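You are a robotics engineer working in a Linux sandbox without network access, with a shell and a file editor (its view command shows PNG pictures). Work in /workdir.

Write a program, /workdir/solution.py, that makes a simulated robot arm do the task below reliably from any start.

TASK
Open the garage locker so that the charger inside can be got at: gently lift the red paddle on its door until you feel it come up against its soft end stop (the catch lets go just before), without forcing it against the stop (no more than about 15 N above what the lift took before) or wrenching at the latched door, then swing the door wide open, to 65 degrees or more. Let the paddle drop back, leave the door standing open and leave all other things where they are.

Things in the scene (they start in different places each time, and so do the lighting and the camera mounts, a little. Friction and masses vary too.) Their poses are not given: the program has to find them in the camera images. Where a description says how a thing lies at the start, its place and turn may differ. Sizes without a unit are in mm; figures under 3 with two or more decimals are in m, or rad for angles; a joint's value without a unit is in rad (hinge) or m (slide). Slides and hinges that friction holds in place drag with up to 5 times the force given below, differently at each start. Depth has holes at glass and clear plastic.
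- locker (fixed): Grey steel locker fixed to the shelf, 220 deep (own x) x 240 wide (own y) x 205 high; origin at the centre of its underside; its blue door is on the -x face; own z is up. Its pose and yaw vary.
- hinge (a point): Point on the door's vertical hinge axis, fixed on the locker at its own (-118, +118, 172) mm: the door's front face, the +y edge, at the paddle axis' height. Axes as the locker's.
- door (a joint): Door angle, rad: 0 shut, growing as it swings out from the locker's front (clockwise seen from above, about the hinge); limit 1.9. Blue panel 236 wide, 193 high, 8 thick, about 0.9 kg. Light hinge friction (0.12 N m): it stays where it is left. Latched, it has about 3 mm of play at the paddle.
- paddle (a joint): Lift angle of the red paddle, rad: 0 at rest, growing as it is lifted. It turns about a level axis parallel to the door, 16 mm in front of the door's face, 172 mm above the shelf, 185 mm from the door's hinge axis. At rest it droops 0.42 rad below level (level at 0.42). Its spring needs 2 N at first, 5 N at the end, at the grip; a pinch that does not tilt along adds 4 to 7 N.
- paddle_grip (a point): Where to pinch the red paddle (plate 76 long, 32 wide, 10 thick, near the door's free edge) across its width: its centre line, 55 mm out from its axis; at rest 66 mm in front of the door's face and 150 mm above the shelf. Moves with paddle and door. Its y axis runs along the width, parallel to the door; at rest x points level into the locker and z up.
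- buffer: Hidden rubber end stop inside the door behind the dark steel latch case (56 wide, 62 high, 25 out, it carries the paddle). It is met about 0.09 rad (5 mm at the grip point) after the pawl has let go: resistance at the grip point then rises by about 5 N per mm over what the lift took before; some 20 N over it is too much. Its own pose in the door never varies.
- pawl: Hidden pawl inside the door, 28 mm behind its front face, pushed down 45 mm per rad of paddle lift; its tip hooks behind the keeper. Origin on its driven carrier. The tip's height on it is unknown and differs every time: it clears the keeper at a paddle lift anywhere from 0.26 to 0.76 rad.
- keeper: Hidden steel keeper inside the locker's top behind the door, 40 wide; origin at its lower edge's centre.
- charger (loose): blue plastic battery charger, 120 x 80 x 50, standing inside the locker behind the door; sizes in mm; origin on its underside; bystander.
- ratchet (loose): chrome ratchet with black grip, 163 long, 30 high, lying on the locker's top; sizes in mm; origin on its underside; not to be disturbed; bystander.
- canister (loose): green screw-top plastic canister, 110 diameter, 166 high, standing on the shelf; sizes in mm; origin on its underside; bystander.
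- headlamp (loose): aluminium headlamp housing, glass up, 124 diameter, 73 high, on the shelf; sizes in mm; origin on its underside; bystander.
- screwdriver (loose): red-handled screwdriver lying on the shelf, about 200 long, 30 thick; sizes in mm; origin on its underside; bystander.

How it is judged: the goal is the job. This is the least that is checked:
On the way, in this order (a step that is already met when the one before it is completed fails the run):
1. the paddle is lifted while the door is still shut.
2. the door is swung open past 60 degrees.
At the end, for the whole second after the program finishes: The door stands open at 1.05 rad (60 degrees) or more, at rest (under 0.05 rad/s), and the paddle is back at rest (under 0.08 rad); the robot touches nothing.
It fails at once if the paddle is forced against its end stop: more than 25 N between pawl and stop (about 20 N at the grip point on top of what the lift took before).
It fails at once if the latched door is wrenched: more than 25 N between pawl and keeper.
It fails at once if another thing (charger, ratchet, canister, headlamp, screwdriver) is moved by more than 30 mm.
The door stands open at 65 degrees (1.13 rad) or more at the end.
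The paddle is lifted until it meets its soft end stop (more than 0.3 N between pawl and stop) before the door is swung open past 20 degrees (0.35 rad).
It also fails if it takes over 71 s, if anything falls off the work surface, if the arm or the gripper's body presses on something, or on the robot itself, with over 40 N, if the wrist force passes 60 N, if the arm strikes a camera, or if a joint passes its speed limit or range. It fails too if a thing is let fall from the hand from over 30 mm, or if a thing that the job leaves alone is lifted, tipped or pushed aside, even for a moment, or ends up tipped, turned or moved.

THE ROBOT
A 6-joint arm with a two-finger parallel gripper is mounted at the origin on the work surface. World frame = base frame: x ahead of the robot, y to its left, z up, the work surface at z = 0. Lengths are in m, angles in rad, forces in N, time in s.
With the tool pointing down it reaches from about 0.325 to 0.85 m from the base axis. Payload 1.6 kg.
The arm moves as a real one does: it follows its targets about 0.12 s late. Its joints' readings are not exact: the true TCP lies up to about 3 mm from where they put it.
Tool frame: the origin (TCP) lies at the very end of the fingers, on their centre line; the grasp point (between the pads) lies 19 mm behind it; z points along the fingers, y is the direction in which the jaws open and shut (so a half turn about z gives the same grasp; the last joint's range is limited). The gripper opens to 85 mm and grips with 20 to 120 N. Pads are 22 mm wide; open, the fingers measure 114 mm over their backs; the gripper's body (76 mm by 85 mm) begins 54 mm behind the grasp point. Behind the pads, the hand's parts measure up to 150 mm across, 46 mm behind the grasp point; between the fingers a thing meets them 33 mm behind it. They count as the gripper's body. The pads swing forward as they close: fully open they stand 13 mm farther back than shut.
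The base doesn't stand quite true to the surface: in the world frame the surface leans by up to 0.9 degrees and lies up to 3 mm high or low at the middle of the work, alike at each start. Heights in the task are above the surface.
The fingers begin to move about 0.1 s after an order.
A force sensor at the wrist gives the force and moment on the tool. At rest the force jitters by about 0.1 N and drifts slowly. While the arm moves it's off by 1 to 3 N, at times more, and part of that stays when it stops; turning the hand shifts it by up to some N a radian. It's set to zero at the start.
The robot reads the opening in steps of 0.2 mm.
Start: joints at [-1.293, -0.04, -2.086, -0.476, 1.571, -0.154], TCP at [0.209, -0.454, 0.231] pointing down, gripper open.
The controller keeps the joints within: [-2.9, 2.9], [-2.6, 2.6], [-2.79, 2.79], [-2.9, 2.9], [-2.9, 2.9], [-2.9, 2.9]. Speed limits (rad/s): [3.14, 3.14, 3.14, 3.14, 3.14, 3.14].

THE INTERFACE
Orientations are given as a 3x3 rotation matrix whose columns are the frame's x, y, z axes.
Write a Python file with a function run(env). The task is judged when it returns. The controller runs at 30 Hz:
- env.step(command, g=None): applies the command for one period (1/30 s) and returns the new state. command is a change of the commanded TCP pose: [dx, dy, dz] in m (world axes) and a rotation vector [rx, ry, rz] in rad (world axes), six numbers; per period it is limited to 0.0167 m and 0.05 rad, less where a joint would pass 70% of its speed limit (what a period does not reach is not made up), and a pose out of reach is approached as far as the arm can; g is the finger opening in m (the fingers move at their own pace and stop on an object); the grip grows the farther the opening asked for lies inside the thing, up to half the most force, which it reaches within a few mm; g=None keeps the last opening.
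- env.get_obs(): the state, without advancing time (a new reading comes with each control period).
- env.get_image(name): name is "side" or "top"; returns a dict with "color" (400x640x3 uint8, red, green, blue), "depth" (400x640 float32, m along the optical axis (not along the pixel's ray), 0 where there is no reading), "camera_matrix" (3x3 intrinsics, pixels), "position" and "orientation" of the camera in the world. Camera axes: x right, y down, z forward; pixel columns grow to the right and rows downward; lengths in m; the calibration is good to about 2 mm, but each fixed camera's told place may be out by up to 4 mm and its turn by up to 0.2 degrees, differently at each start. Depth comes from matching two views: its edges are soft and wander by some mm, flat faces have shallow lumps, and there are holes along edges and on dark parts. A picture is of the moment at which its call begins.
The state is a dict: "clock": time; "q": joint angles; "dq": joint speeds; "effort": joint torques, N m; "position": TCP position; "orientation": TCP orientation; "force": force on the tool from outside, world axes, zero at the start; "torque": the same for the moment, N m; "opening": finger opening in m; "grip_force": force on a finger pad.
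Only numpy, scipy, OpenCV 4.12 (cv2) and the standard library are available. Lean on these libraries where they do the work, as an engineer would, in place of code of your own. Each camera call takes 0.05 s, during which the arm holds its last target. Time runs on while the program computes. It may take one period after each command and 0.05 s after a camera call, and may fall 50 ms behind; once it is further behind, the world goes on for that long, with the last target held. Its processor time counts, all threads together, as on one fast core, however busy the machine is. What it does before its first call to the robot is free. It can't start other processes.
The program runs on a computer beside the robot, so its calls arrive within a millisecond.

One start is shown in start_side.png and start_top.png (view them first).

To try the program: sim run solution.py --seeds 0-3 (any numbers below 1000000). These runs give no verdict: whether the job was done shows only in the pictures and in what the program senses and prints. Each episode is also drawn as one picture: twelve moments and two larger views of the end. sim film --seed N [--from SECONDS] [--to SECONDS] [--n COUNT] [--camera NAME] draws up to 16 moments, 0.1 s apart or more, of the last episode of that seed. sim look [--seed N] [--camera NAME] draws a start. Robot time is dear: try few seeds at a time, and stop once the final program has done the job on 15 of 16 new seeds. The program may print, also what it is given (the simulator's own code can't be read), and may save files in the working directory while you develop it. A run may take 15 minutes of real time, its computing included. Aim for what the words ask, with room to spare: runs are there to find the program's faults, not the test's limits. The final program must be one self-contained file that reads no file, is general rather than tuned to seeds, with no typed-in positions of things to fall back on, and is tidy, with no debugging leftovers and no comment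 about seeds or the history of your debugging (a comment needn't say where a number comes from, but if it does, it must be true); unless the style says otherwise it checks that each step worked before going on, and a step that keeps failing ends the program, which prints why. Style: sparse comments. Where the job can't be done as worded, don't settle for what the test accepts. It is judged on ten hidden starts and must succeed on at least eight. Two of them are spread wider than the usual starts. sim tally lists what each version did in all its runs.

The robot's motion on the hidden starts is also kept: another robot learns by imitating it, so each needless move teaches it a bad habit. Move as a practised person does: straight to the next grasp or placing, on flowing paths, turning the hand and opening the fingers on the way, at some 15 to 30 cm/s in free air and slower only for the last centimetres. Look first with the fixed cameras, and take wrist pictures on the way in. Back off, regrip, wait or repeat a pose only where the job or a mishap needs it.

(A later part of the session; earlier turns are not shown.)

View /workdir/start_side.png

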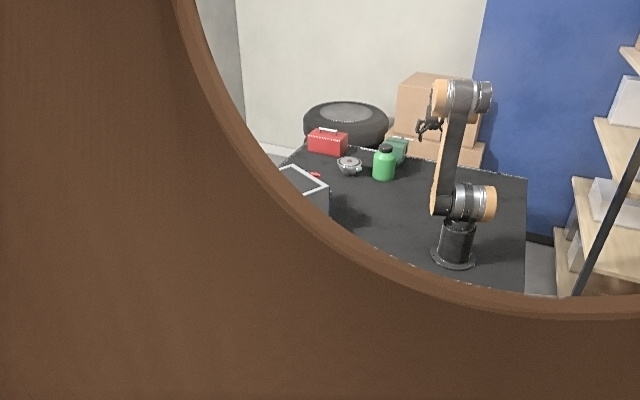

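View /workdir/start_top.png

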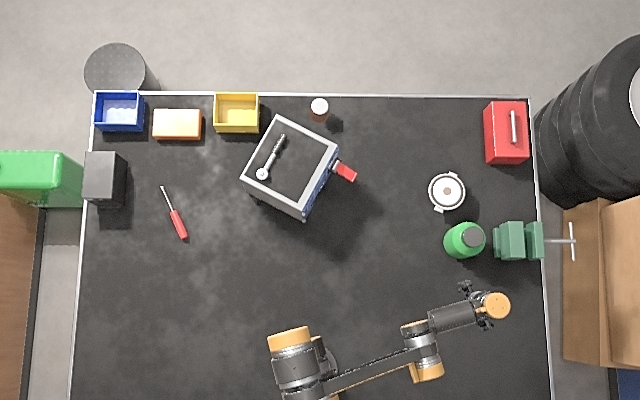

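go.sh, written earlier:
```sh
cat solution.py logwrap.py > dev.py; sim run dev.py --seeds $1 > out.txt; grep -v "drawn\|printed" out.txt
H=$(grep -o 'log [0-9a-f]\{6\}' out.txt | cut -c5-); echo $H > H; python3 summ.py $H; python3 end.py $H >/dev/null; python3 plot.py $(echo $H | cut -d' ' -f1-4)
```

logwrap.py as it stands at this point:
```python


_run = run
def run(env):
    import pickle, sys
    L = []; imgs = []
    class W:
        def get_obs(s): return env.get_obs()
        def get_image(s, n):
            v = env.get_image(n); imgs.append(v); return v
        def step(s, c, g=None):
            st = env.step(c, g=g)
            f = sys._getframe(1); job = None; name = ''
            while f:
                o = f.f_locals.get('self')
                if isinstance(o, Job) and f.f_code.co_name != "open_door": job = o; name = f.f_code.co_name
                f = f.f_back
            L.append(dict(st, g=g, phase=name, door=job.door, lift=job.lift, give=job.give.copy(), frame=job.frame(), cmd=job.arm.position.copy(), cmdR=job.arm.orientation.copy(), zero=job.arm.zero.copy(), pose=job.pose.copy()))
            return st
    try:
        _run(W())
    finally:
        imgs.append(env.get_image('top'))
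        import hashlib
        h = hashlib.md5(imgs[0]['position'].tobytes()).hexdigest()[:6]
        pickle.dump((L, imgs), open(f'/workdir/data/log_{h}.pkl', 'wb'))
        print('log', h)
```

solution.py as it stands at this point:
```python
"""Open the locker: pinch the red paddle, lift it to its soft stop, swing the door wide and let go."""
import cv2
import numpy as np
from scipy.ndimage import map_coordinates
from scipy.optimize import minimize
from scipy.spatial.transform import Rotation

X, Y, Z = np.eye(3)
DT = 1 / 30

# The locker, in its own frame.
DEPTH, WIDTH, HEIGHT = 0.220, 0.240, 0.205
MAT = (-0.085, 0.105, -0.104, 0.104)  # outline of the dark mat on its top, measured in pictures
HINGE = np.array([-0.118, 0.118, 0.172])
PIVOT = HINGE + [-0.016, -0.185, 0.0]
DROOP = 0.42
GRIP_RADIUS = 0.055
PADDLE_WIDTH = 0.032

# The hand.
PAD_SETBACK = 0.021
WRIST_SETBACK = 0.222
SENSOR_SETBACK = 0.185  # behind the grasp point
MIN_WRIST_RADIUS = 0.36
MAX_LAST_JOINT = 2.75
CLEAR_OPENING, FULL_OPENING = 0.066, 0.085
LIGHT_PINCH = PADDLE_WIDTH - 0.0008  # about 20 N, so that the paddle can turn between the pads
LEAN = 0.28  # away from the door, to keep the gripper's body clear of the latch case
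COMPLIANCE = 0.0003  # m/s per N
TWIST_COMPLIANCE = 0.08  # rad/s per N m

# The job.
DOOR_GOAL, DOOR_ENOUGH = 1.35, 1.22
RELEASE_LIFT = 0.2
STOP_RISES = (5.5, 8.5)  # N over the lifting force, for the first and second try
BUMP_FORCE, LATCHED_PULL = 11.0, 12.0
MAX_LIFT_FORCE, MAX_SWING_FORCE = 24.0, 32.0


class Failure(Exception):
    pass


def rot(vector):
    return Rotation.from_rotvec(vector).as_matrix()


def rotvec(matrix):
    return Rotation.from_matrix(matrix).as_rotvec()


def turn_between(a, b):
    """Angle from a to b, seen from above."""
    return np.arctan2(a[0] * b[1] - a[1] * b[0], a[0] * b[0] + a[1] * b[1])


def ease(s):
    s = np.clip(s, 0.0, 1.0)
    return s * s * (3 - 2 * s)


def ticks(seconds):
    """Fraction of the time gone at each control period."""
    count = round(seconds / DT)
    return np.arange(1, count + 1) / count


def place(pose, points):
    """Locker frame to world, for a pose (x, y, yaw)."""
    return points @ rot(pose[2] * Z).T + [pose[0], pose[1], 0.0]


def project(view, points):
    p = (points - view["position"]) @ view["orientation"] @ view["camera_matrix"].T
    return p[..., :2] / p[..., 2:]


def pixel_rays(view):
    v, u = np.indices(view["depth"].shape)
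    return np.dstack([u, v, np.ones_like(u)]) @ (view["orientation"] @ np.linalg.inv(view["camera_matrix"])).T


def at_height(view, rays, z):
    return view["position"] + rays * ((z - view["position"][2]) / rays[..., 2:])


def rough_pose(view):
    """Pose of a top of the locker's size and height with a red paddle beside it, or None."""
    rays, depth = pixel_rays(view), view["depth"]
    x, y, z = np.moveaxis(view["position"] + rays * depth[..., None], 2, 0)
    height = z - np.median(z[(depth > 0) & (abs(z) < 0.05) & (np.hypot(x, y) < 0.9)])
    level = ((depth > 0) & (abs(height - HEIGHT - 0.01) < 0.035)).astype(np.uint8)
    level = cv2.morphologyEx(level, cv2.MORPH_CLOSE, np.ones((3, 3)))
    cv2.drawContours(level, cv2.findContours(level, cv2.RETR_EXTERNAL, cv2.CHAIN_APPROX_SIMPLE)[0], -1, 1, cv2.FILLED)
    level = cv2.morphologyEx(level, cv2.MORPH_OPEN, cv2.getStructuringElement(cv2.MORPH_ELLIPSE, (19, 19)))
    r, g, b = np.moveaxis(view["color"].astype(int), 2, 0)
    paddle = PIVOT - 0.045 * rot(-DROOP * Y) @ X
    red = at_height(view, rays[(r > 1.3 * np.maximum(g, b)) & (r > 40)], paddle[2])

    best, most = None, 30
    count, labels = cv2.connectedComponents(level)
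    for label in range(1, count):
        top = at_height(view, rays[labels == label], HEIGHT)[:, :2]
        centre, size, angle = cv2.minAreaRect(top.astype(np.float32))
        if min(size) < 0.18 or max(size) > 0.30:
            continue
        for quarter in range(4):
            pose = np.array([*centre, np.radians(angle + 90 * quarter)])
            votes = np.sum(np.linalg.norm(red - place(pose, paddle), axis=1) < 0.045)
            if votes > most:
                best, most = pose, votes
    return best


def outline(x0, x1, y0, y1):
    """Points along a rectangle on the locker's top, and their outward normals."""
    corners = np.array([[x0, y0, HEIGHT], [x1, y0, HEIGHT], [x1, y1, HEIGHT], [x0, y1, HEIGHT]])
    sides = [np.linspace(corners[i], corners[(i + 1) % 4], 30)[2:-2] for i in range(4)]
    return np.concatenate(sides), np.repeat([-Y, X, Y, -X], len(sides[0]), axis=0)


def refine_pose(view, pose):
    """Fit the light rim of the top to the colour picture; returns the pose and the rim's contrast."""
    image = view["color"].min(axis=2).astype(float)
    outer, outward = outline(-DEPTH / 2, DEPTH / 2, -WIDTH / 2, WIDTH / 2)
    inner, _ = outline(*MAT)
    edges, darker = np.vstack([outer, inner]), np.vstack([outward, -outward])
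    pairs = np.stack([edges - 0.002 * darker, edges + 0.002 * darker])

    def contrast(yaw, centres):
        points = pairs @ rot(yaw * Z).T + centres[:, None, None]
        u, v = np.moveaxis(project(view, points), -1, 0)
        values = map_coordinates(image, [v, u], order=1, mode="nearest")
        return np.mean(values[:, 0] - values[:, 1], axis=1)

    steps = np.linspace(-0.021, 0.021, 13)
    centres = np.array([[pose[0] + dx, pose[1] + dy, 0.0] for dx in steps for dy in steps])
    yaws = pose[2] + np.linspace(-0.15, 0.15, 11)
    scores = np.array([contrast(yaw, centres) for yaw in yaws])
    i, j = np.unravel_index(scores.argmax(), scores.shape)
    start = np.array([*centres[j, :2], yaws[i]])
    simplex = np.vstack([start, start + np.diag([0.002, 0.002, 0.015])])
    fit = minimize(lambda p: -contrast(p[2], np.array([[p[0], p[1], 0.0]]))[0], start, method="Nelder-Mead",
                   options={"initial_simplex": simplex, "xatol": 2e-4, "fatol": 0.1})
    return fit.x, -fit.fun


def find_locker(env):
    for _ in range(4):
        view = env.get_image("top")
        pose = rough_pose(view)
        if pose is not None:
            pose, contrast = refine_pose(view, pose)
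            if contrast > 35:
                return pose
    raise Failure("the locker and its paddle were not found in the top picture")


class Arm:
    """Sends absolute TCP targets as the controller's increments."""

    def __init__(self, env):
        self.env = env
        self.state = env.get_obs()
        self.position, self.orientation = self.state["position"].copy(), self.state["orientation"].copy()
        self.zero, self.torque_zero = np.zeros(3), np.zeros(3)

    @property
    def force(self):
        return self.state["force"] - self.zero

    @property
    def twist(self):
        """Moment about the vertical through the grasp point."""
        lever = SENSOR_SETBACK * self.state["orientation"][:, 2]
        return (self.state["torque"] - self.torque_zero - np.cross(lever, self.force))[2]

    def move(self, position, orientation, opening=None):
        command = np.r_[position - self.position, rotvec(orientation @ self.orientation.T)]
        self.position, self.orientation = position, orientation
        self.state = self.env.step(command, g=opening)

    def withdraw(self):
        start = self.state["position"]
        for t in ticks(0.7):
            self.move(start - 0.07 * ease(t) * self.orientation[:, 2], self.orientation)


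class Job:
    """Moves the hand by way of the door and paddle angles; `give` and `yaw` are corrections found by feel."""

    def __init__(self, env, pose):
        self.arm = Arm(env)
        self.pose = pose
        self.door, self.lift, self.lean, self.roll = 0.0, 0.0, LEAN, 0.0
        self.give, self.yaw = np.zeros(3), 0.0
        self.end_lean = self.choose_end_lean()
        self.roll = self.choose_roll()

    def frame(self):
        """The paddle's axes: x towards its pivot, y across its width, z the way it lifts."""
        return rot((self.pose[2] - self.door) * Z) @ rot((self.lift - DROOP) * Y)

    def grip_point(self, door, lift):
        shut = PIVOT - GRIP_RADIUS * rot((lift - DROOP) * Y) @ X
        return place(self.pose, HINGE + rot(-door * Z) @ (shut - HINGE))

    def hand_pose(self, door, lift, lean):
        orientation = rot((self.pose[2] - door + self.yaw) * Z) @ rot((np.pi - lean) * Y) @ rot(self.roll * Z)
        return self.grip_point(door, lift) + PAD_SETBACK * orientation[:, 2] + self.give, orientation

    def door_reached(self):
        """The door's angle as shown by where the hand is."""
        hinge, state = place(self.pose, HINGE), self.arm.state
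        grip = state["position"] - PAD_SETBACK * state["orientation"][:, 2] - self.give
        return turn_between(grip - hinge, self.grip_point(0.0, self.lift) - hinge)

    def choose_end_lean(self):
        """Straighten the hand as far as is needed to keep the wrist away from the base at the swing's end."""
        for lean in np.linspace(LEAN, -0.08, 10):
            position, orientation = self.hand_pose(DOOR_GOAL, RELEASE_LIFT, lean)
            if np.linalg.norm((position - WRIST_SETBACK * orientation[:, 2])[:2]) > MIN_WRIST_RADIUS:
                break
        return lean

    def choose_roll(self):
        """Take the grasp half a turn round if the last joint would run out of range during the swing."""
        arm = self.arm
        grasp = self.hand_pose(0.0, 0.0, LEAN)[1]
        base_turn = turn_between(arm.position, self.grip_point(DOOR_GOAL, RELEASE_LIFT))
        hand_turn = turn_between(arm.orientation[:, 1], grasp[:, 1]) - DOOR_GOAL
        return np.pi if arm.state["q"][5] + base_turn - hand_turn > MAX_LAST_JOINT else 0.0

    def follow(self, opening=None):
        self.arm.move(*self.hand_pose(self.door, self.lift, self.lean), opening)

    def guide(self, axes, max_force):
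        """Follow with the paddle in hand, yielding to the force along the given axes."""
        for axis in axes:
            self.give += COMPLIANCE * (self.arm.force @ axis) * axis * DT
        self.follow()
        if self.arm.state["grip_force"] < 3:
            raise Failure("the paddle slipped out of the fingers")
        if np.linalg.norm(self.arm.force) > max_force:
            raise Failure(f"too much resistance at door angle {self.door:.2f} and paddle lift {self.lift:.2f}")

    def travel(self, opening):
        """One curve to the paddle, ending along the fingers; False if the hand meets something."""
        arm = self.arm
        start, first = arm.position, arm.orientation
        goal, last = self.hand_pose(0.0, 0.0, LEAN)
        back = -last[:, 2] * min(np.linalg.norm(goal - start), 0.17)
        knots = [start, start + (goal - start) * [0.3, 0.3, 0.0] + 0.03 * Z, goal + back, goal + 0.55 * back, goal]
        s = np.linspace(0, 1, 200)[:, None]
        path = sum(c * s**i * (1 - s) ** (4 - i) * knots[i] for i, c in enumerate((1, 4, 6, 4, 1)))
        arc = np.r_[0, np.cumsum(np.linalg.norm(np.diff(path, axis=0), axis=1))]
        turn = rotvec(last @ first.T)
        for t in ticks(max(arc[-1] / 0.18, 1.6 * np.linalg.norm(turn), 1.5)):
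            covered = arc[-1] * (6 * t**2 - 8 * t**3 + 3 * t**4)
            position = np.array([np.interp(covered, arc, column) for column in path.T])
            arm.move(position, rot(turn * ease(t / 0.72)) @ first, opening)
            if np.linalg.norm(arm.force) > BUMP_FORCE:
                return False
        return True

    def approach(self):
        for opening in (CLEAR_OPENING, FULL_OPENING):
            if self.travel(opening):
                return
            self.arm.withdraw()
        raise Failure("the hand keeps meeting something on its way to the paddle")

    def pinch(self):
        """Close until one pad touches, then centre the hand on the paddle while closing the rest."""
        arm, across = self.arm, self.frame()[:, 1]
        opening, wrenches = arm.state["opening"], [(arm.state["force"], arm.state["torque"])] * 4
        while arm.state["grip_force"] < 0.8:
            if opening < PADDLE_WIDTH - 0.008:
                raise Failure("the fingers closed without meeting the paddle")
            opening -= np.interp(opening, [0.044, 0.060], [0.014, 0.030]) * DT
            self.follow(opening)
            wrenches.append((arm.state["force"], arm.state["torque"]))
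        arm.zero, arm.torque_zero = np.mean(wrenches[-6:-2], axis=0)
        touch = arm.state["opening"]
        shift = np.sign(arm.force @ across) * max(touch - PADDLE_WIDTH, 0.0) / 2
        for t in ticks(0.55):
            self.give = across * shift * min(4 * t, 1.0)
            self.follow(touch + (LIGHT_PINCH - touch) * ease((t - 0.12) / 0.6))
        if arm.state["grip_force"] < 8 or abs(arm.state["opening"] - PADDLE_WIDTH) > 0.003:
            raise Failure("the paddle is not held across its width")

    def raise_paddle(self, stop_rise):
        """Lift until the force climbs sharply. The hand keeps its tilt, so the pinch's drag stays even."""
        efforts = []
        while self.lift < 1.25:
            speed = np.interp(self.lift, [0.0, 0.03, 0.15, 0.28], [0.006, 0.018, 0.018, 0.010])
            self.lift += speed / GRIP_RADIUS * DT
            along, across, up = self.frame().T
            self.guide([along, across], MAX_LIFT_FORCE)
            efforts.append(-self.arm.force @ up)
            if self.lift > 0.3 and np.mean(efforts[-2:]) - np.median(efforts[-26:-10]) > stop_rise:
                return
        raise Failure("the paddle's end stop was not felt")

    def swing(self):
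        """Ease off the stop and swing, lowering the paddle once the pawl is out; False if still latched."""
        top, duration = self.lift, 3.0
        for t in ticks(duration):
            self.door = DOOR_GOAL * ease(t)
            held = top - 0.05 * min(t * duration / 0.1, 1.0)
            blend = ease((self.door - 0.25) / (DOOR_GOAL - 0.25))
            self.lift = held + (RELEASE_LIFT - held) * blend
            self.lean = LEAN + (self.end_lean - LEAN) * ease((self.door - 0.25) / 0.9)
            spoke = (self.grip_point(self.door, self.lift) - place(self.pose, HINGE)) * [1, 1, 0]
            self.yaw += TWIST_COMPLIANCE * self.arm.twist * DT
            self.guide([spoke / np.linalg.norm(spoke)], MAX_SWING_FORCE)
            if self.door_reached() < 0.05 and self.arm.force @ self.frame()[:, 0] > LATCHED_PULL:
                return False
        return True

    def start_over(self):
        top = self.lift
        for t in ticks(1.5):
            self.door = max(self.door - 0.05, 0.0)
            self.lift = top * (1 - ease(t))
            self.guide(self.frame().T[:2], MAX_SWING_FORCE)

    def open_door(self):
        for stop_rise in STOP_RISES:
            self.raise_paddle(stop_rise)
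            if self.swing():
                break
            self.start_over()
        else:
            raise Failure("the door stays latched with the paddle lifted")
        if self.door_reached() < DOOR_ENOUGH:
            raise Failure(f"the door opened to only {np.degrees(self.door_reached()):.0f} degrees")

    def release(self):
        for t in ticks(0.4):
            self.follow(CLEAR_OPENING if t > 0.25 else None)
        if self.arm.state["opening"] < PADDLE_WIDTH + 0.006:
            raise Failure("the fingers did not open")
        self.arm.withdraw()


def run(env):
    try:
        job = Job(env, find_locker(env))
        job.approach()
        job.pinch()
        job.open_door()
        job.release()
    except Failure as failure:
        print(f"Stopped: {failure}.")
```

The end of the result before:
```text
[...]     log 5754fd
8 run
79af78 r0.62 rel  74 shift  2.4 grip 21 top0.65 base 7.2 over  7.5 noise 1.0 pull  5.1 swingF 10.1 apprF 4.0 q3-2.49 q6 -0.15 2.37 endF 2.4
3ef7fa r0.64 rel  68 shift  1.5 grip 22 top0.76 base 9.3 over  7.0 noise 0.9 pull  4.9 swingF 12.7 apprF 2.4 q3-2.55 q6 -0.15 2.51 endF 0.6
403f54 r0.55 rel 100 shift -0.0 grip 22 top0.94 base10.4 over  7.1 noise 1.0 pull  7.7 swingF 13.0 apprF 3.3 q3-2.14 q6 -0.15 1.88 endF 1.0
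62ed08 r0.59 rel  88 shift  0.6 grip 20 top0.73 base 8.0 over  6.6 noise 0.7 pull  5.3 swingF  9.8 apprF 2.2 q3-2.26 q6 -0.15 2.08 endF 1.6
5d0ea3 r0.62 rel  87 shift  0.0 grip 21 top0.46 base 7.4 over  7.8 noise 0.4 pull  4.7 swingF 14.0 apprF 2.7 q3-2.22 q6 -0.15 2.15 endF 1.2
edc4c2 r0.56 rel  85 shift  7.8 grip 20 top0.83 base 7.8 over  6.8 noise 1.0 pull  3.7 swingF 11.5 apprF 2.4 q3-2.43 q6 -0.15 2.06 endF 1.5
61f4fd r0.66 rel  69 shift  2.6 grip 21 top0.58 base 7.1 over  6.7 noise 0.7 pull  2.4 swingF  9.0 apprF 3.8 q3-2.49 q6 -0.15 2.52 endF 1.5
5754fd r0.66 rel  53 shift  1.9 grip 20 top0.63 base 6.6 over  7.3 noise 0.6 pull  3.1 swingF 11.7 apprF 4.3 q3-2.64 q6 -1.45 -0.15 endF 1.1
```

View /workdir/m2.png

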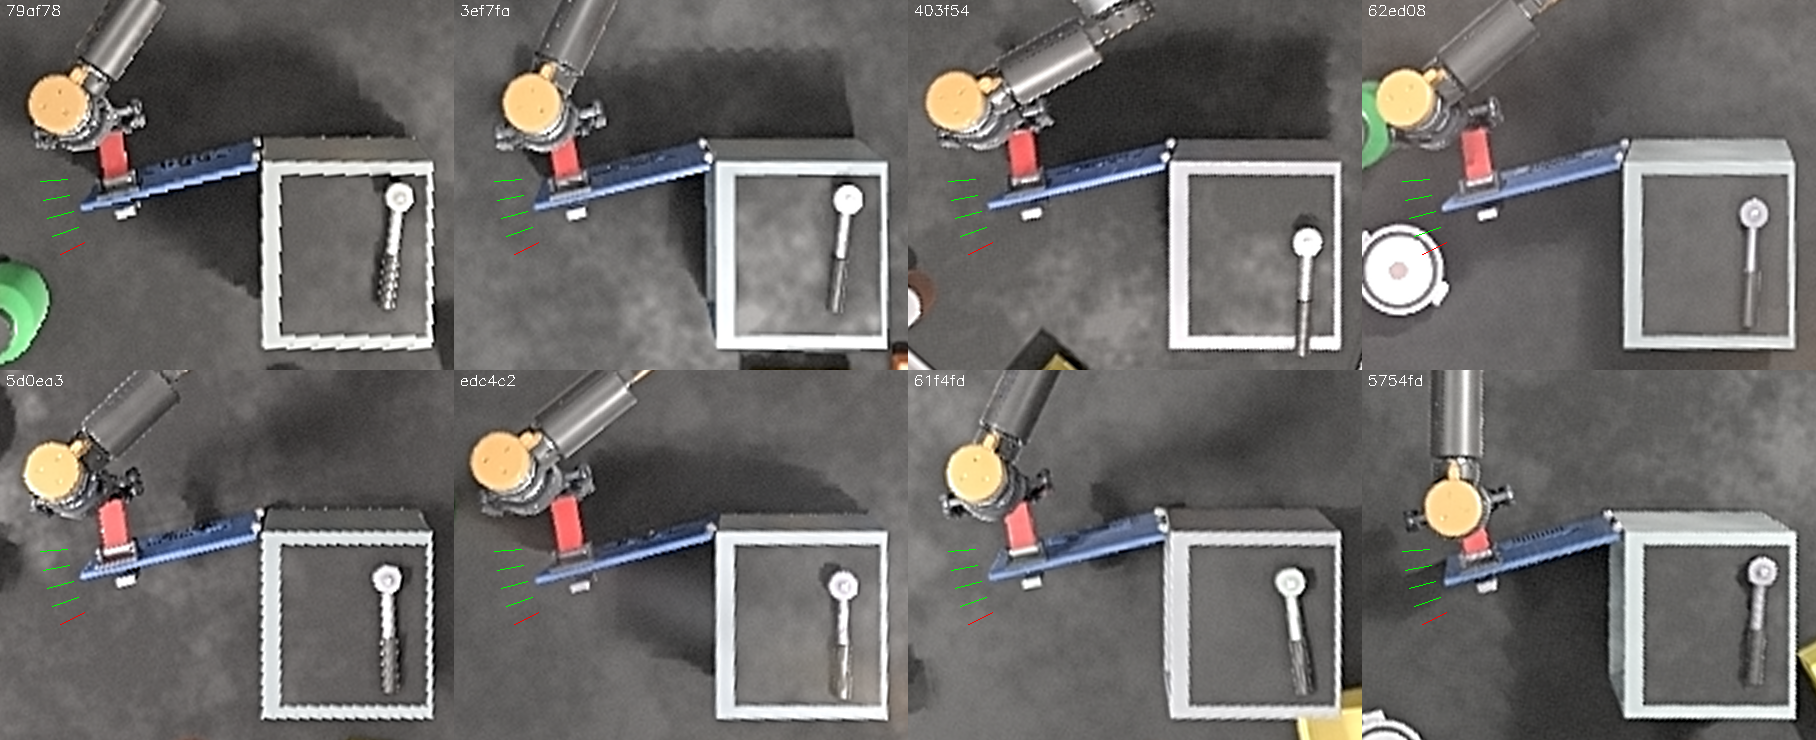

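```bash
cd /workdir; H1=$(cat H); bash go.sh 2009-2016; python3 - $H1 $(cat H) <<'E'
import pickle,sys,cv2,numpy as np
o=[]
for h in sys.argv[1:]:
    L,I=pickle.load(open(f'data/log_{h}.pkl','rb'))
    a,b=[cv2.cvtColor(v['color'],cv2.COLOR_RGB2GRAY)[70:340,110:570] for v in (I[0],I[-1])]
    o.append(np.dstack([a,a,b]))
cv2.imwrite('m3.png',np.vstack([np.hstack(o[i:i+4]) for i in range(0,16,4)]))
E
sim film --seed 2004 --from 11 --to 14.8 --n 8 --camera side
```

View /workdir/m2.png

View /workdir/m3.png

```text
seed 2009: ran (14.39 s, 0.06 s of it while the program computed)
  peaks (forces smoothed over 0.04 s; joint_speed as a share of its limit): {'wrist_N': 16.09, 'joint_speed': 0.27}
    log 982c2b
seed 2010: ran (15.73 s, 0.07 s of it while the program computed)
  peaks (forces smoothed over 0.04 s; joint_speed as a share of its limit): {'wrist_N': 17.74, 'joint_speed': 0.22}
    log 4fff7b
seed 2011: ran (15.29 s, 0.06 s of it while the program computed)
  peaks (forces smoothed over 0.04 s; joint_speed as a share of its limit): {'wrist_N': 14.57, 'joint_speed': 0.28}
    log 7e84e9
seed 2012: ran (16.02 s, 0.06 s of it while the program computed)
  peaks (forces smoothed over 0.04 s; joint_speed as a share of its limit): {'wrist_N': 15.82, 'joint_speed': 0.23}
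    log 6b7605
seed 2013: ran (15.5 s)
  peaks (forces smoothed over 0.04 s; joint_speed as a share of its limit): {'wrist_N': 15.96, 'joint_speed': 0.19}
    log e6407c
seed 2014: ran (15.85 s, 0.05 s of it while the program computed)
  peaks (forces smoothed over 0.04 s; joint_speed as a share of its limit): {'wrist_N': 16.53, 'joint_speed': 0.23}
    log f6b4cc
seed 2015: ran (14.52 s, 0.06 s of it while the program computed)
  peaks (forces smoothed over 0.04 s; joint_speed as a share of its limit): {'wrist_N': 14.85, 'joint_speed': 0.2}
    log 0eb845
seed 2016: ran (14.56 s, 0.06 s of it while the program computed)
  peaks (forces smoothed over 0.04 s; joint_speed as a share of its limit): {'wrist_N': 15.63, 'joint_speed': 0.27}
    log 29ff22
8 run
982c2b r0.58 rel  68 shift -2.2 grip 22 top0.55 base 8.2 over  7.1 noise 0.9 pull  2.5 swingF 11.5 apprF 5.2 q3-2.65 q6 -0.15 2.42 endF 2.4
4fff7b r0.55 rel  82 shift -3.9 grip 22 top0.85 base 9.8 over  7.5 noise 0.9 pull  5.8 swingF 13.4 apprF 2.7 q3-2.45 q6 -0.15 2.13 endF 1.7
7e84e9 r0.66 rel  72 shift  3.1 grip 20 top0.84 base 7.5 over  6.2 noise 0.9 pull  5.3 swingF 11.0 apprF 3.2 q3-2.41 q6 -0.15 2.44 endF 2.5
6b7605 r0.57 rel  86 shift -4.6 grip 20 top0.98 base 8.0 over  7.3 noise 0.8 pull  5.6 swingF 12.2 apprF 3.1 q3-2.34 q6 -0.15 2.08 endF 1.4
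e6407c r0.48 rel 112 shift -2.9 grip 20 top0.91 base 8.7 over  6.8 noise 1.0 pull  6.9 swingF 16.1 apprF 2.8 q3-2.09 q6 -0.15 1.65 endF 1.3
f6b4cc r0.54 rel  91 shift -2.7 grip 20 top0.95 base 9.4 over  7.1 noise 1.0 pull  6.3 swingF 10.9 apprF 4.2 q3-2.32 q6 -0.15 1.97 endF 1.3
0eb845 r0.54 rel 111 shift  0.4 grip 20 top0.55 base 6.6 over  6.9 noise 1.0 pull  7.2 swingF 14.4 apprF 3.4 q3-2.09 q6 -0.15 1.73 endF 0.7
29ff22 r0.61 rel  78 shift  7.0 grip 20 top0.83 base 8.1 over  6.9 noise 1.1 pull  6.7 swingF 11.2 apprF 2.4 q3-2.44 q6 -0.15 2.26 endF 1.6
picture: /workdir/pics/part_0_2004.png
```

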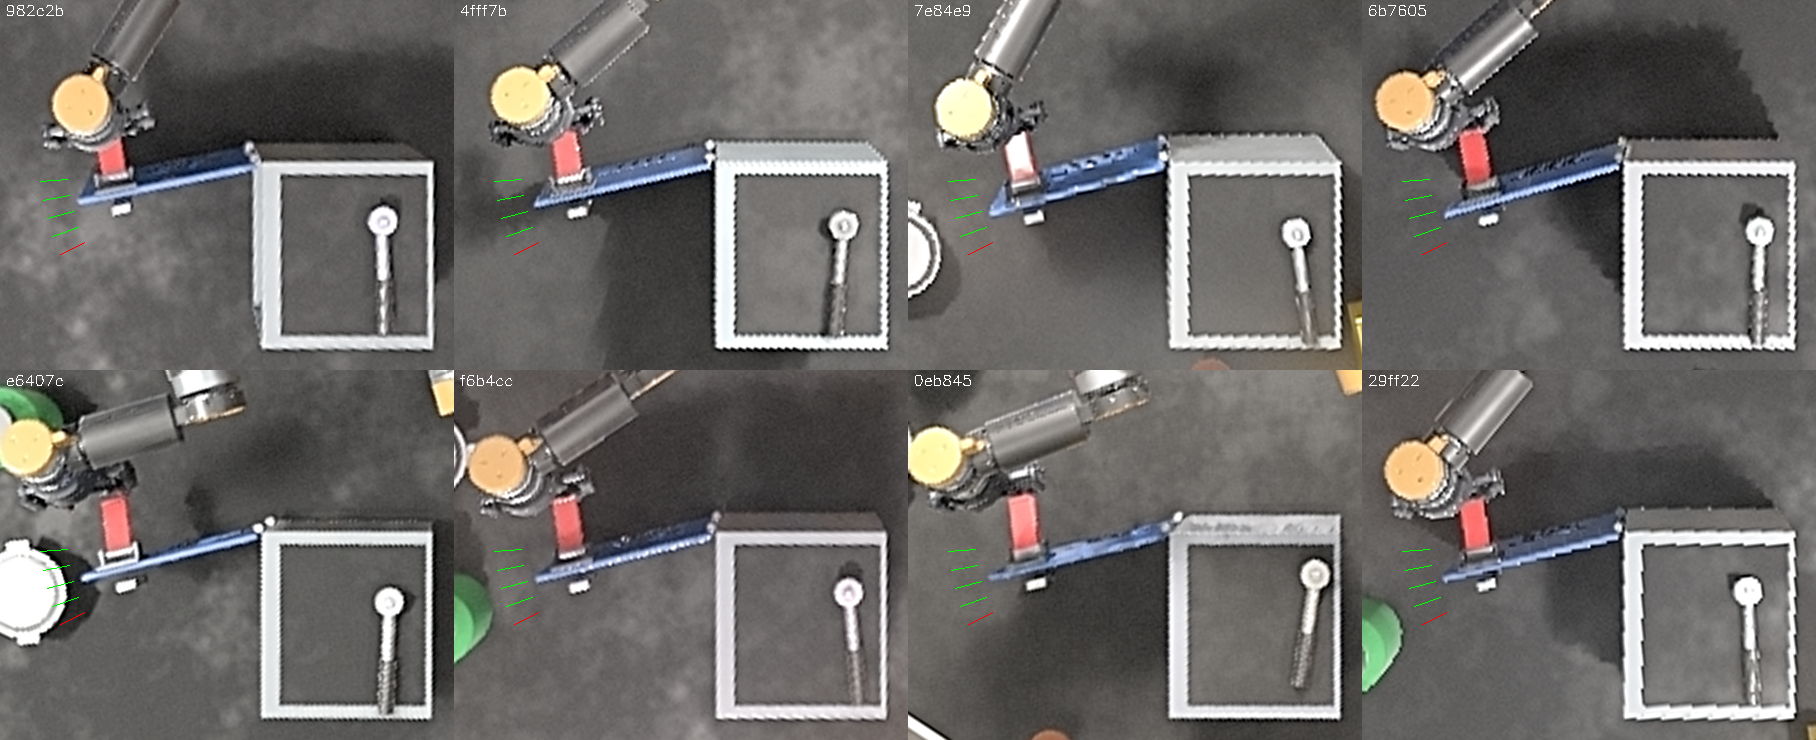

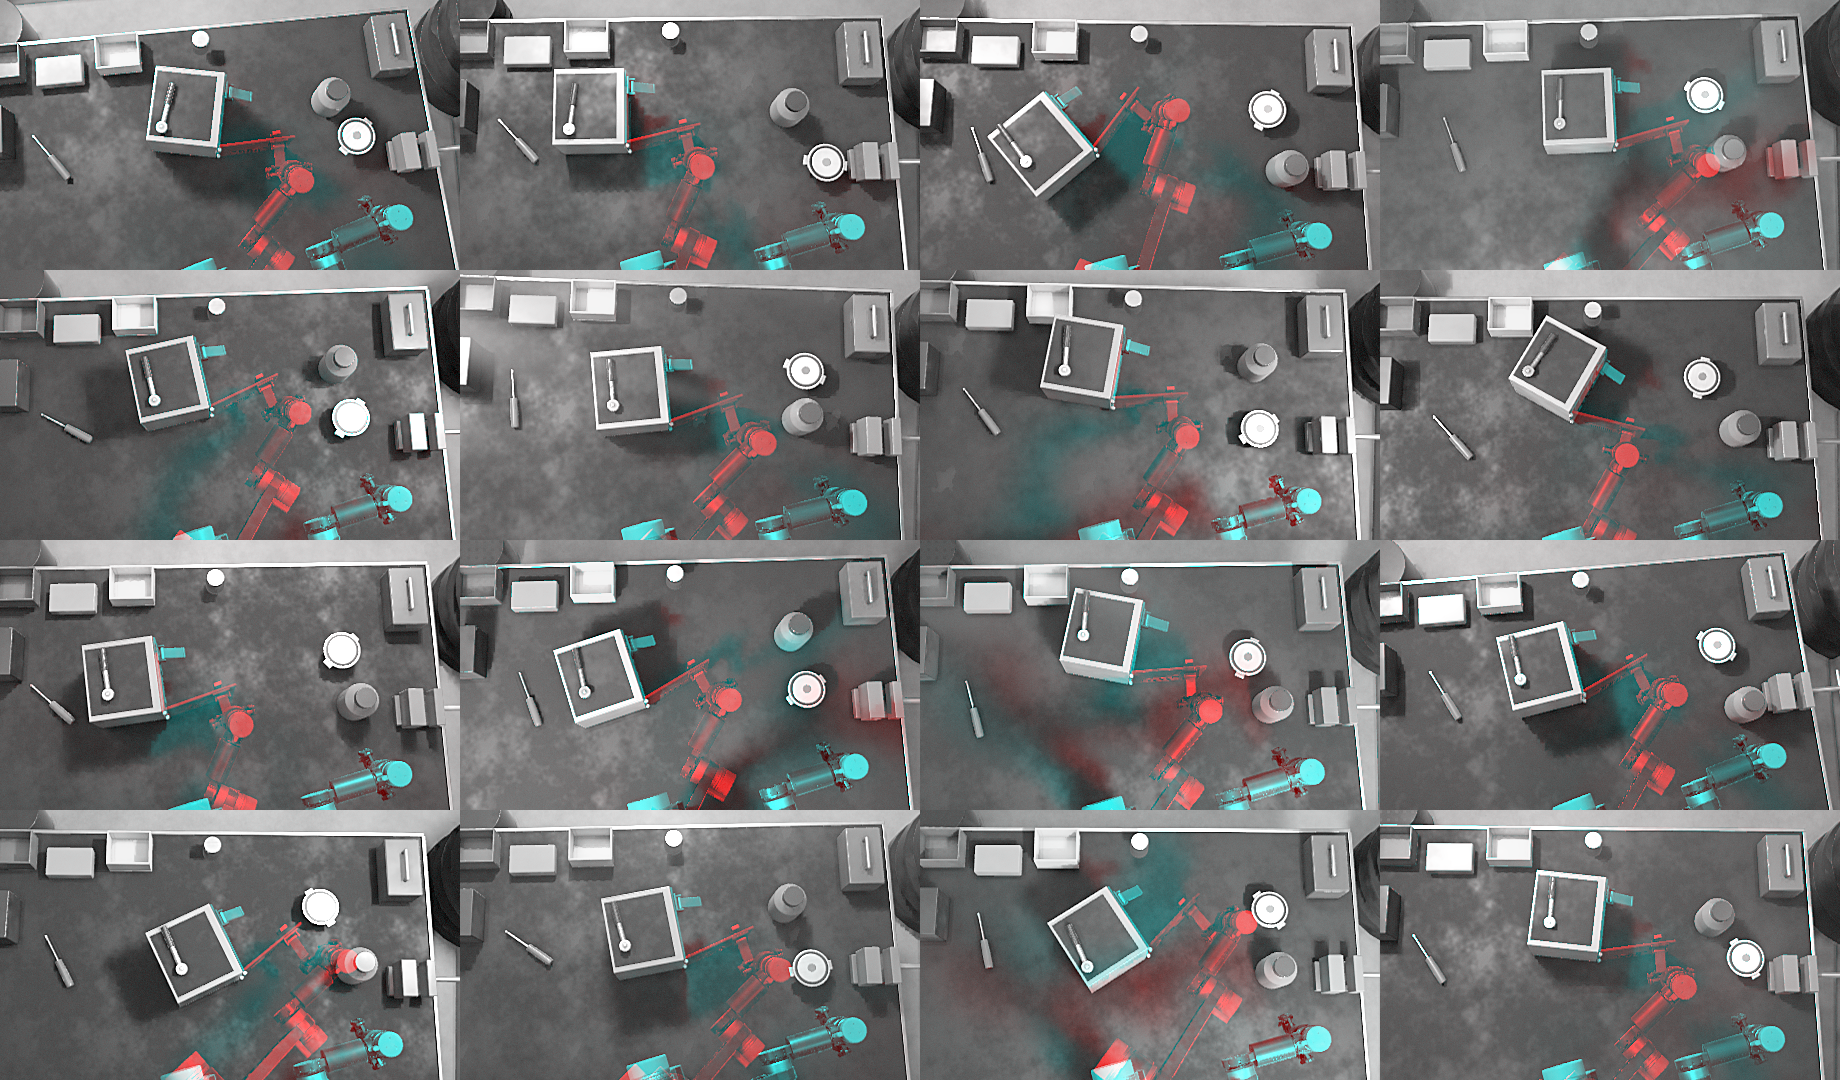

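```bash
cd /workdir; cp solution.py prev.py; python3 - <<'E'
s=open('solution.py').read()
def R(a,b):
    global s
    assert s.count(a)==1,a
    s=s.replace(a,b)
R("    red = at_height(view, rays[(r > 1.3 * np.maximum(g, b)) & (r > 40)], paddle[2])\n",
"""    red = (r > 1.3 * np.maximum(g, b)) & (r > 40)
    raised = (depth > 0) & (abs(height - paddle[2]) < 0.025)  # glare can wash out the red
    candidates = at_height(view, rays[red | raised], paddle[2])
""")
R("np.linalg.norm(red - place(pose, paddle), axis=1) < 0.045","np.linalg.norm(candidates - place(pose, paddle), axis=1) < 0.035")
R("with a red paddle beside it","with the paddle beside it")
open('solution.py','w').write(s)
E
python3 - <<'E'
import sys;sys.path.insert(0,'/workdir')
import glob,pickle,numpy as np,solution as S,prev as P
n=0;bad=0;ang=[]
for f in sorted(glob.glob('/workdir/data/*.pkl')):
    d=pickle.load(open(f,'rb'));v=d['top'] if isinstance(d,dict) else d[1][0]
    a,b=S.rough_pose(v),P.rough_pose(v)
    g=dict(v,color=np.repeat(v['color'].max(2,keepdims=True),3,2));c=S.rough_pose(g)
    n+=1
    if not(np.array_equal(a,b) and c is not None and np.array_equal(a,c)): print(f,a,b,c)
print(n,'checked')
# paddle tip height at the end vs start, from depth
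for h in open('/workdir/H').read().split():
    L,I=pickle.load(open(f'/workdir/data/log_{h}.pkl','rb'));out=[]
    for v in (I[0],I[-1]):
        pts=v['position']+S.pixel_rays(v)*v['depth'][...,None];r,g,b=np.moveaxis(v['color'].astype(int),2,0)
        hinge=S.place(L[0]['pose'],S.HINGE);m=(r>1.6*g)&(r>1.6*b)&(abs(g-b)<25)&(v['depth']>0)&(np.linalg.norm(pts-hinge,axis=2)<.23)
        out.append(np.median(pts[m][:,2])*1e3)
    print(h,np.round(out))
E
sim run solution.py --seeds 2017-2018; sim film --seed 2018 --from 10.5 --n 6 --camera side; sim tally | tail -8
```

```text
40 checked
982c2b [ 98. 175.]
4fff7b [167. 169.]
7e84e9 [153. 260.]
6b7605 [166. 157.]
e6407c [ nan 150.]
f6b4cc [152. 155.]
0eb845 [153. 160.]
29ff22 [155. 154.]
seed 2017: ran (13.54 s, 0.09 s of it while the program computed)
  peaks (forces smoothed over 0.04 s; joint_speed as a share of its limit): {'wrist_N': 15.49, 'joint_speed': 0.22}
seed 2018: ran (13.3 s, 0.08 s of it while the program computed)
  peaks (forces smoothed over 0.04 s; joint_speed as a share of its limit): {'wrist_N': 16.33, 'joint_speed': 0.2}
seed 2017 drawn, picture: /workdir/pics/film_50_2017.png
seed 2018 drawn, picture: /workdir/pics/film_50_2018.png
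2 run
picture: /workdir/pics/part_1_2018.png
version 5, dev.py: 4 runs, on seeds 7,117,122,132; peak wrist force 19 N, highest fall 0 mm, largest shift of a thing to be left alone 0 mm
version 6, dev.py: 4 runs, on seeds 2,10,122,132; peak wrist force 16 N, highest fall 0 mm, largest shift of a thing to be left alone 0 mm
version 7, inj.py: 1 runs, on seeds 4; peak wrist force 17 N, highest fall 0 mm, largest shift of a thing to be left alone 0 mm
version 8, inj.py: 1 runs, on seeds 5; peak wrist force 17 N, highest fall 0 mm, largest shift of a thing to be left alone 0 mm
version 9, inj.py: 1 runs, on seeds 0; peak wrist force 20 N, highest fall 0 mm, largest shift of a thing to be left alone 0 mm
version 10, inj.py: 1 runs, on seeds 6; peak wrist force 45 N, highest fall 0 mm, largest shift of a thing to be left alone 0 mm
version 11, dev.py: 16 runs, on seeds 2001-2016; peak wrist force 18 N, highest fall 0 mm, largest shift of a thing to be left alone 0 mm
version 12, solution.py as it stands: 2 runs, on seeds 2017-2018; peak wrist force 16 N, highest fall 0 mm, largest shift of a thing to be left alone 0 mm
numpy/_core/fromnumeric.py:3860: RuntimeWarning: Mean of empty slice.
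  return _methods._mean(a, axis=axis, dtype=dtype,
numpy/_core/_methods.py:144: RuntimeWarning: invalid value encountered in scalar divide
  ret = ret.dtype.type(ret / rcount)
```

View /workdir/pics/film_50_2017.png

View /workdir/pics/film_50_2018.png

```bash
cd /workdir; sed -n '165,400p' solution.py; sim tally | head -5
```

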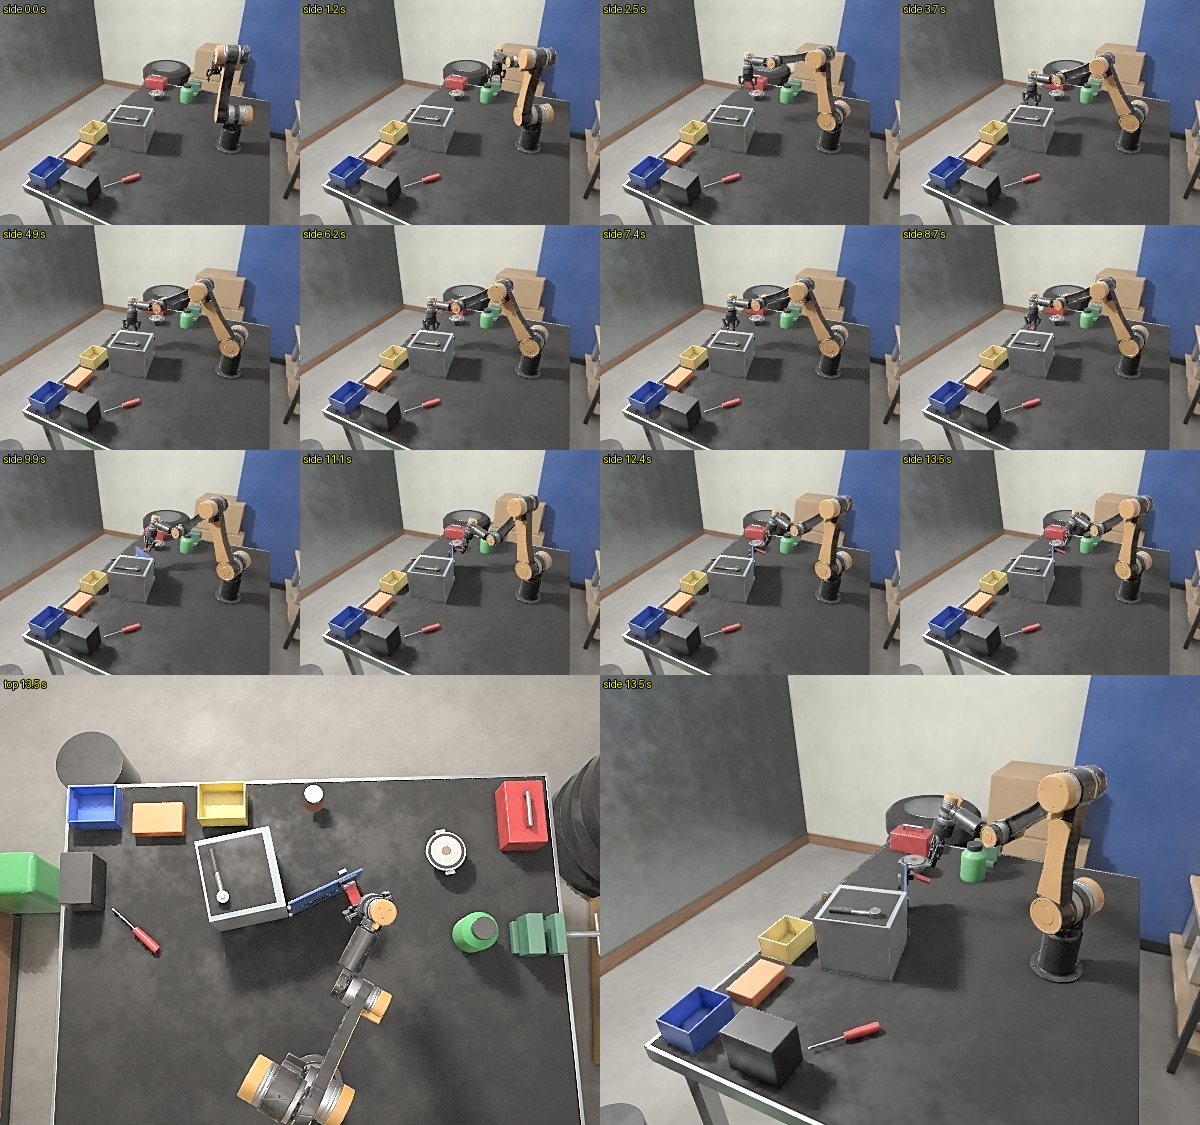

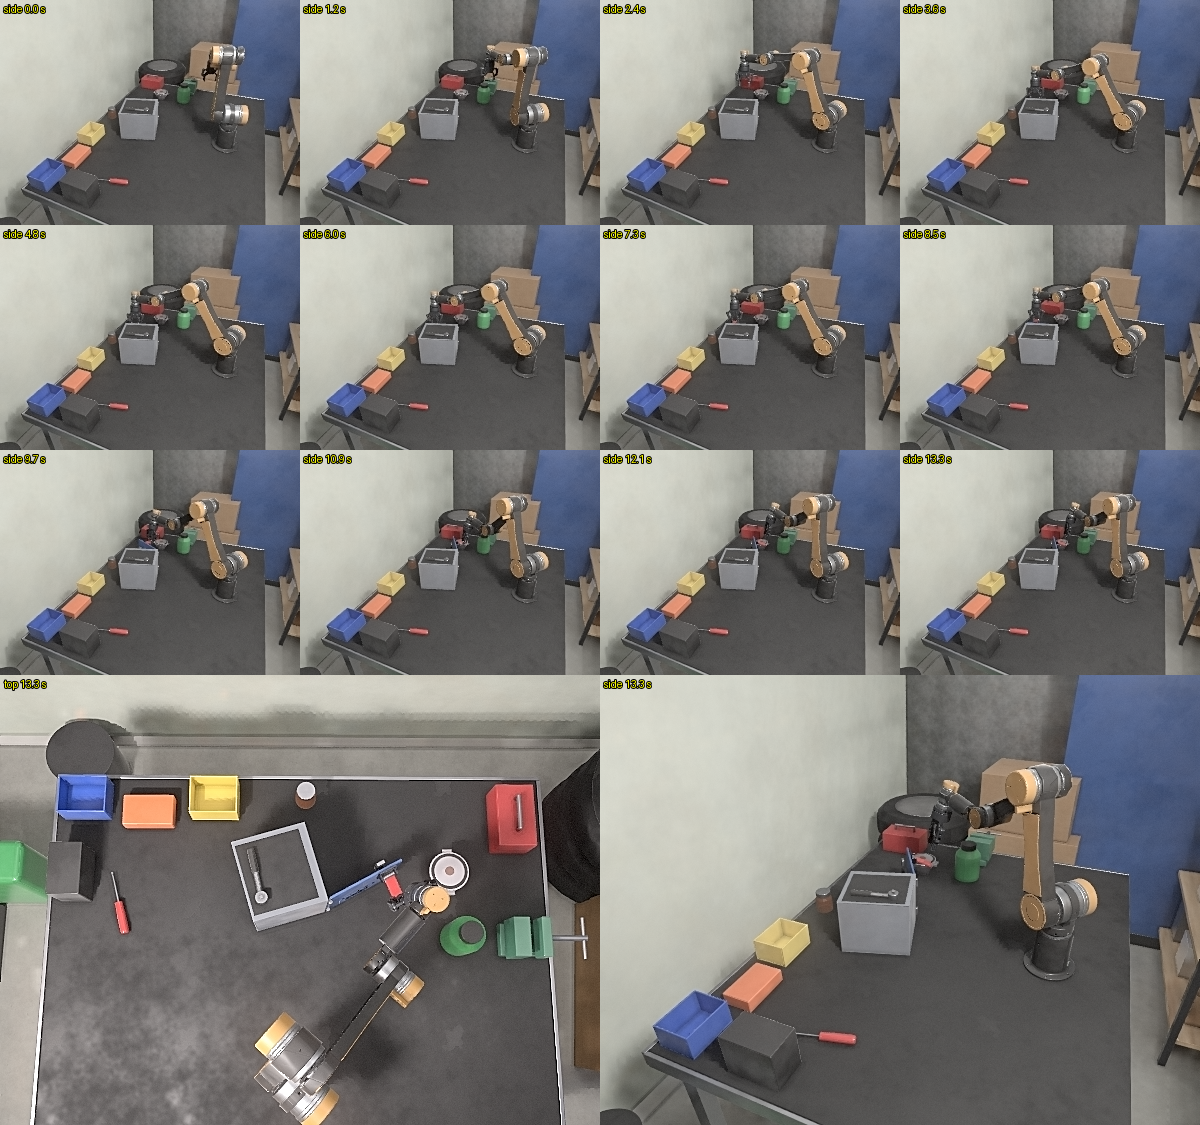

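```text
        self.env = env
        self.state = env.get_obs()
        self.position, self.orientation = self.state["position"].copy(), self.state["orientation"].copy()
        self.zero, self.torque_zero = np.zeros(3), np.zeros(3)

    @property
    def force(self):
        return self.state["force"] - self.zero

    @property
    def twist(self):
        """Moment about the vertical through the grasp point."""
        lever = SENSOR_SETBACK * self.state["orientation"][:, 2]
        return (self.state["torque"] - self.torque_zero - np.cross(lever, self.force))[2]

    def move(self, position, orientation, opening=None):
        command = np.r_[position - self.position, rotvec(orientation @ self.orientation.T)]
        self.position, self.orientation = position, orientation
        self.state = self.env.step(command, g=opening)

    def withdraw(self):
        start = self.state["position"]
        for t in ticks(0.7):
            self.move(start - 0.07 * ease(t) * self.orientation[:, 2], self.orientation)


class Job:
    """Moves the hand by way of the door and paddle angles; `give` and `yaw` are corrections found by feel."""

    def __init__(self, env, pose):
        self.arm = Arm(env)
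        self.pose = pose
        self.door, self.lift, self.lean, self.roll = 0.0, 0.0, LEAN, 0.0
        self.give, self.yaw = np.zeros(3), 0.0
        self.end_lean = self.choose_end_lean()
        self.roll = self.choose_roll()

    def frame(self):
        """The paddle's axes: x towards its pivot, y across its width, z the way it lifts."""
        return rot((self.pose[2] - self.door) * Z) @ rot((self.lift - DROOP) * Y)

    def grip_point(self, door, lift):
        shut = PIVOT - GRIP_RADIUS * rot((lift - DROOP) * Y) @ X
        return place(self.pose, HINGE + rot(-door * Z) @ (shut - HINGE))

    def hand_pose(self, door, lift, lean):
        orientation = rot((self.pose[2] - door + self.yaw) * Z) @ rot((np.pi - lean) * Y) @ rot(self.roll * Z)
        return self.grip_point(door, lift) + PAD_SETBACK * orientation[:, 2] + self.give, orientation

    def door_reached(self):
        """The door's angle as shown by where the hand is."""
        hinge, state = place(self.pose, HINGE), self.arm.state
        grip = state["position"] - PAD_SETBACK * state["orientation"][:, 2] - self.give
        return turn_between(grip - hinge, self.grip_point(0.0, self.lift) - hinge)

    def choose_end_lean(self):
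        """Straighten the hand as far as is needed to keep the wrist away from the base at the swing's end."""
        for lean in np.linspace(LEAN, -0.08, 10):
            position, orientation = self.hand_pose(DOOR_GOAL, RELEASE_LIFT, lean)
            if np.linalg.norm((position - WRIST_SETBACK * orientation[:, 2])[:2]) > MIN_WRIST_RADIUS:
                break
        return lean

    def choose_roll(self):
        """Take the grasp half a turn round if the last joint would run out of range during the swing."""
        arm = self.arm
        grasp = self.hand_pose(0.0, 0.0, LEAN)[1]
        base_turn = turn_between(arm.position, self.grip_point(DOOR_GOAL, RELEASE_LIFT))
        hand_turn = turn_between(arm.orientation[:, 1], grasp[:, 1]) - DOOR_GOAL
        return np.pi if arm.state["q"][5] + base_turn - hand_turn > MAX_LAST_JOINT else 0.0

    def follow(self, opening=None):
        self.arm.move(*self.hand_pose(self.door, self.lift, self.lean), opening)

    def guide(self, axes, max_force):
        """Follow with the paddle in hand, yielding to the force along the given axes."""
        for axis in axes:
            self.give += COMPLIANCE * (self.arm.force @ axis) * axis * DT
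        self.follow()
        if self.arm.state["grip_force"] < 3:
            raise Failure("the paddle slipped out of the fingers")
        if np.linalg.norm(self.arm.force) > max_force:
            raise Failure(f"too much resistance at door angle {self.door:.2f} and paddle lift {self.lift:.2f}")

    def travel(self, opening):
        """One curve to the paddle, ending along the fingers; False if the hand meets something."""
        arm = self.arm
        start, first = arm.position, arm.orientation
        goal, last = self.hand_pose(0.0, 0.0, LEAN)
        back = -last[:, 2] * min(np.linalg.norm(goal - start), 0.17)
        knots = [start, start + (goal - start) * [0.3, 0.3, 0.0] + 0.03 * Z, goal + back, goal + 0.55 * back, goal]
        s = np.linspace(0, 1, 200)[:, None]
        path = sum(c * s**i * (1 - s) ** (4 - i) * knots[i] for i, c in enumerate((1, 4, 6, 4, 1)))
        arc = np.r_[0, np.cumsum(np.linalg.norm(np.diff(path, axis=0), axis=1))]
        turn = rotvec(last @ first.T)
        for t in ticks(max(arc[-1] / 0.18, 1.6 * np.linalg.norm(turn), 1.5)):
            covered = arc[-1] * (6 * t**2 - 8 * t**3 + 3 * t**4)
            position = np.array([np.interp(covered, arc, column) for column in path.T])
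            arm.move(position, rot(turn * ease(t / 0.72)) @ first, opening)
            if np.linalg.norm(arm.force) > BUMP_FORCE:
                return False
        return True

    def approach(self):
        for opening in (CLEAR_OPENING, FULL_OPENING):
            if self.travel(opening):
                return
            self.arm.withdraw()
        raise Failure("the hand keeps meeting something on its way to the paddle")

    def pinch(self):
        """Close until one pad touches, then centre the hand on the paddle while closing the rest."""
        arm, across = self.arm, self.frame()[:, 1]
        opening, wrenches = arm.state["opening"], [(arm.state["force"], arm.state["torque"])] * 4
        while arm.state["grip_force"] < 0.8:
            if opening < PADDLE_WIDTH - 0.008:
                raise Failure("the fingers closed without meeting the paddle")
            opening -= np.interp(opening, [0.044, 0.060], [0.014, 0.030]) * DT
            self.follow(opening)
            wrenches.append((arm.state["force"], arm.state["torque"]))
        arm.zero, arm.torque_zero = np.mean(wrenches[-6:-2], axis=0)
        touch = arm.state["opening"]
        shift = np.sign(arm.force @ across) * max(touch - PADDLE_WIDTH, 0.0) / 2
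        for t in ticks(0.55):
            self.give = across * shift * min(4 * t, 1.0)
            self.follow(touch + (LIGHT_PINCH - touch) * ease((t - 0.12) / 0.6))
        if arm.state["grip_force"] < 8 or abs(arm.state["opening"] - PADDLE_WIDTH) > 0.003:
            raise Failure("the paddle is not held across its width")

    def raise_paddle(self, stop_rise):
        """Lift until the force climbs sharply. The hand keeps its tilt, so the pinch's drag stays even."""
        efforts = []
        while self.lift < 1.25:
            speed = np.interp(self.lift, [0.0, 0.03, 0.15, 0.28], [0.006, 0.018, 0.018, 0.010])
            self.lift += speed / GRIP_RADIUS * DT
            along, across, up = self.frame().T
            self.guide([along, across], MAX_LIFT_FORCE)
            efforts.append(-self.arm.force @ up)
            if self.lift > 0.3 and np.mean(efforts[-2:]) - np.median(efforts[-26:-10]) > stop_rise:
                return
        raise Failure("the paddle's end stop was not felt")

    def swing(self):
        """Ease off the stop and swing, lowering the paddle once the pawl is out; False if still latched."""
        top, duration = self.lift, 3.0
        for t in ticks(duration):
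            self.door = DOOR_GOAL * ease(t)
            held = top - 0.05 * min(t * duration / 0.1, 1.0)
            blend = ease((self.door - 0.25) / (DOOR_GOAL - 0.25))
            self.lift = held + (RELEASE_LIFT - held) * blend
            self.lean = LEAN + (self.end_lean - LEAN) * ease((self.door - 0.25) / 0.9)
            spoke = (self.grip_point(self.door, self.lift) - place(self.pose, HINGE)) * [1, 1, 0]
            self.yaw += TWIST_COMPLIANCE * self.arm.twist * DT
            self.guide([spoke / np.linalg.norm(spoke)], MAX_SWING_FORCE)
            if self.door_reached() < 0.05 and self.arm.force @ self.frame()[:, 0] > LATCHED_PULL:
                return False
        return True

    def start_over(self):
        top = self.lift
        for t in ticks(1.5):
            self.door = max(self.door - 0.05, 0.0)
            self.lift = top * (1 - ease(t))
            self.guide(self.frame().T[:2], MAX_SWING_FORCE)

    def open_door(self):
        for stop_rise in STOP_RISES:
            self.raise_paddle(stop_rise)
            if self.swing():
                break
            self.start_over()
        else:
            raise Failure("the door stays latched with the paddle lifted")
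        if self.door_reached() < DOOR_ENOUGH:
            raise Failure(f"the door opened to only {np.degrees(self.door_reached()):.0f} degrees")

    def release(self):
        for t in ticks(0.4):
            self.follow(CLEAR_OPENING if t > 0.25 else None)
        if self.arm.state["opening"] < PADDLE_WIDTH + 0.006:
            raise Failure("the fingers did not open")
        self.arm.withdraw()


def run(env):
    try:
        job = Job(env, find_locker(env))
        job.approach()
        job.pinch()
        job.open_door()
        job.release()
    except Failure as failure:
        print(f"Stopped: {failure}.")
version 1, grab.py: 12 runs, on seeds 0-11; peak wrist force 0 N, highest fall 0 mm, largest shift of a thing to be left alone 0 mm
version 2, dev.py: 2 runs, on seeds 0-1; peak wrist force 34 N, highest fall 0 mm, largest shift of a thing to be left alone 0 mm
version 3, dev.py: 2 runs, on seeds 0-1; peak wrist force 26 N, highest fall 0 mm, largest shift of a thing to be left alone 0 mm
version 4, dev.py: 4 runs, on seeds 0-3; peak wrist force 21 N, highest fall 0 mm, largest shift of a thing to be left alone 0 mm
version 5, dev.py: 4 runs, on seeds 7,117,122,132; peak wrist force 19 N, highest fall 0 mm, largest shift of a thing to be left alone 0 mm
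```

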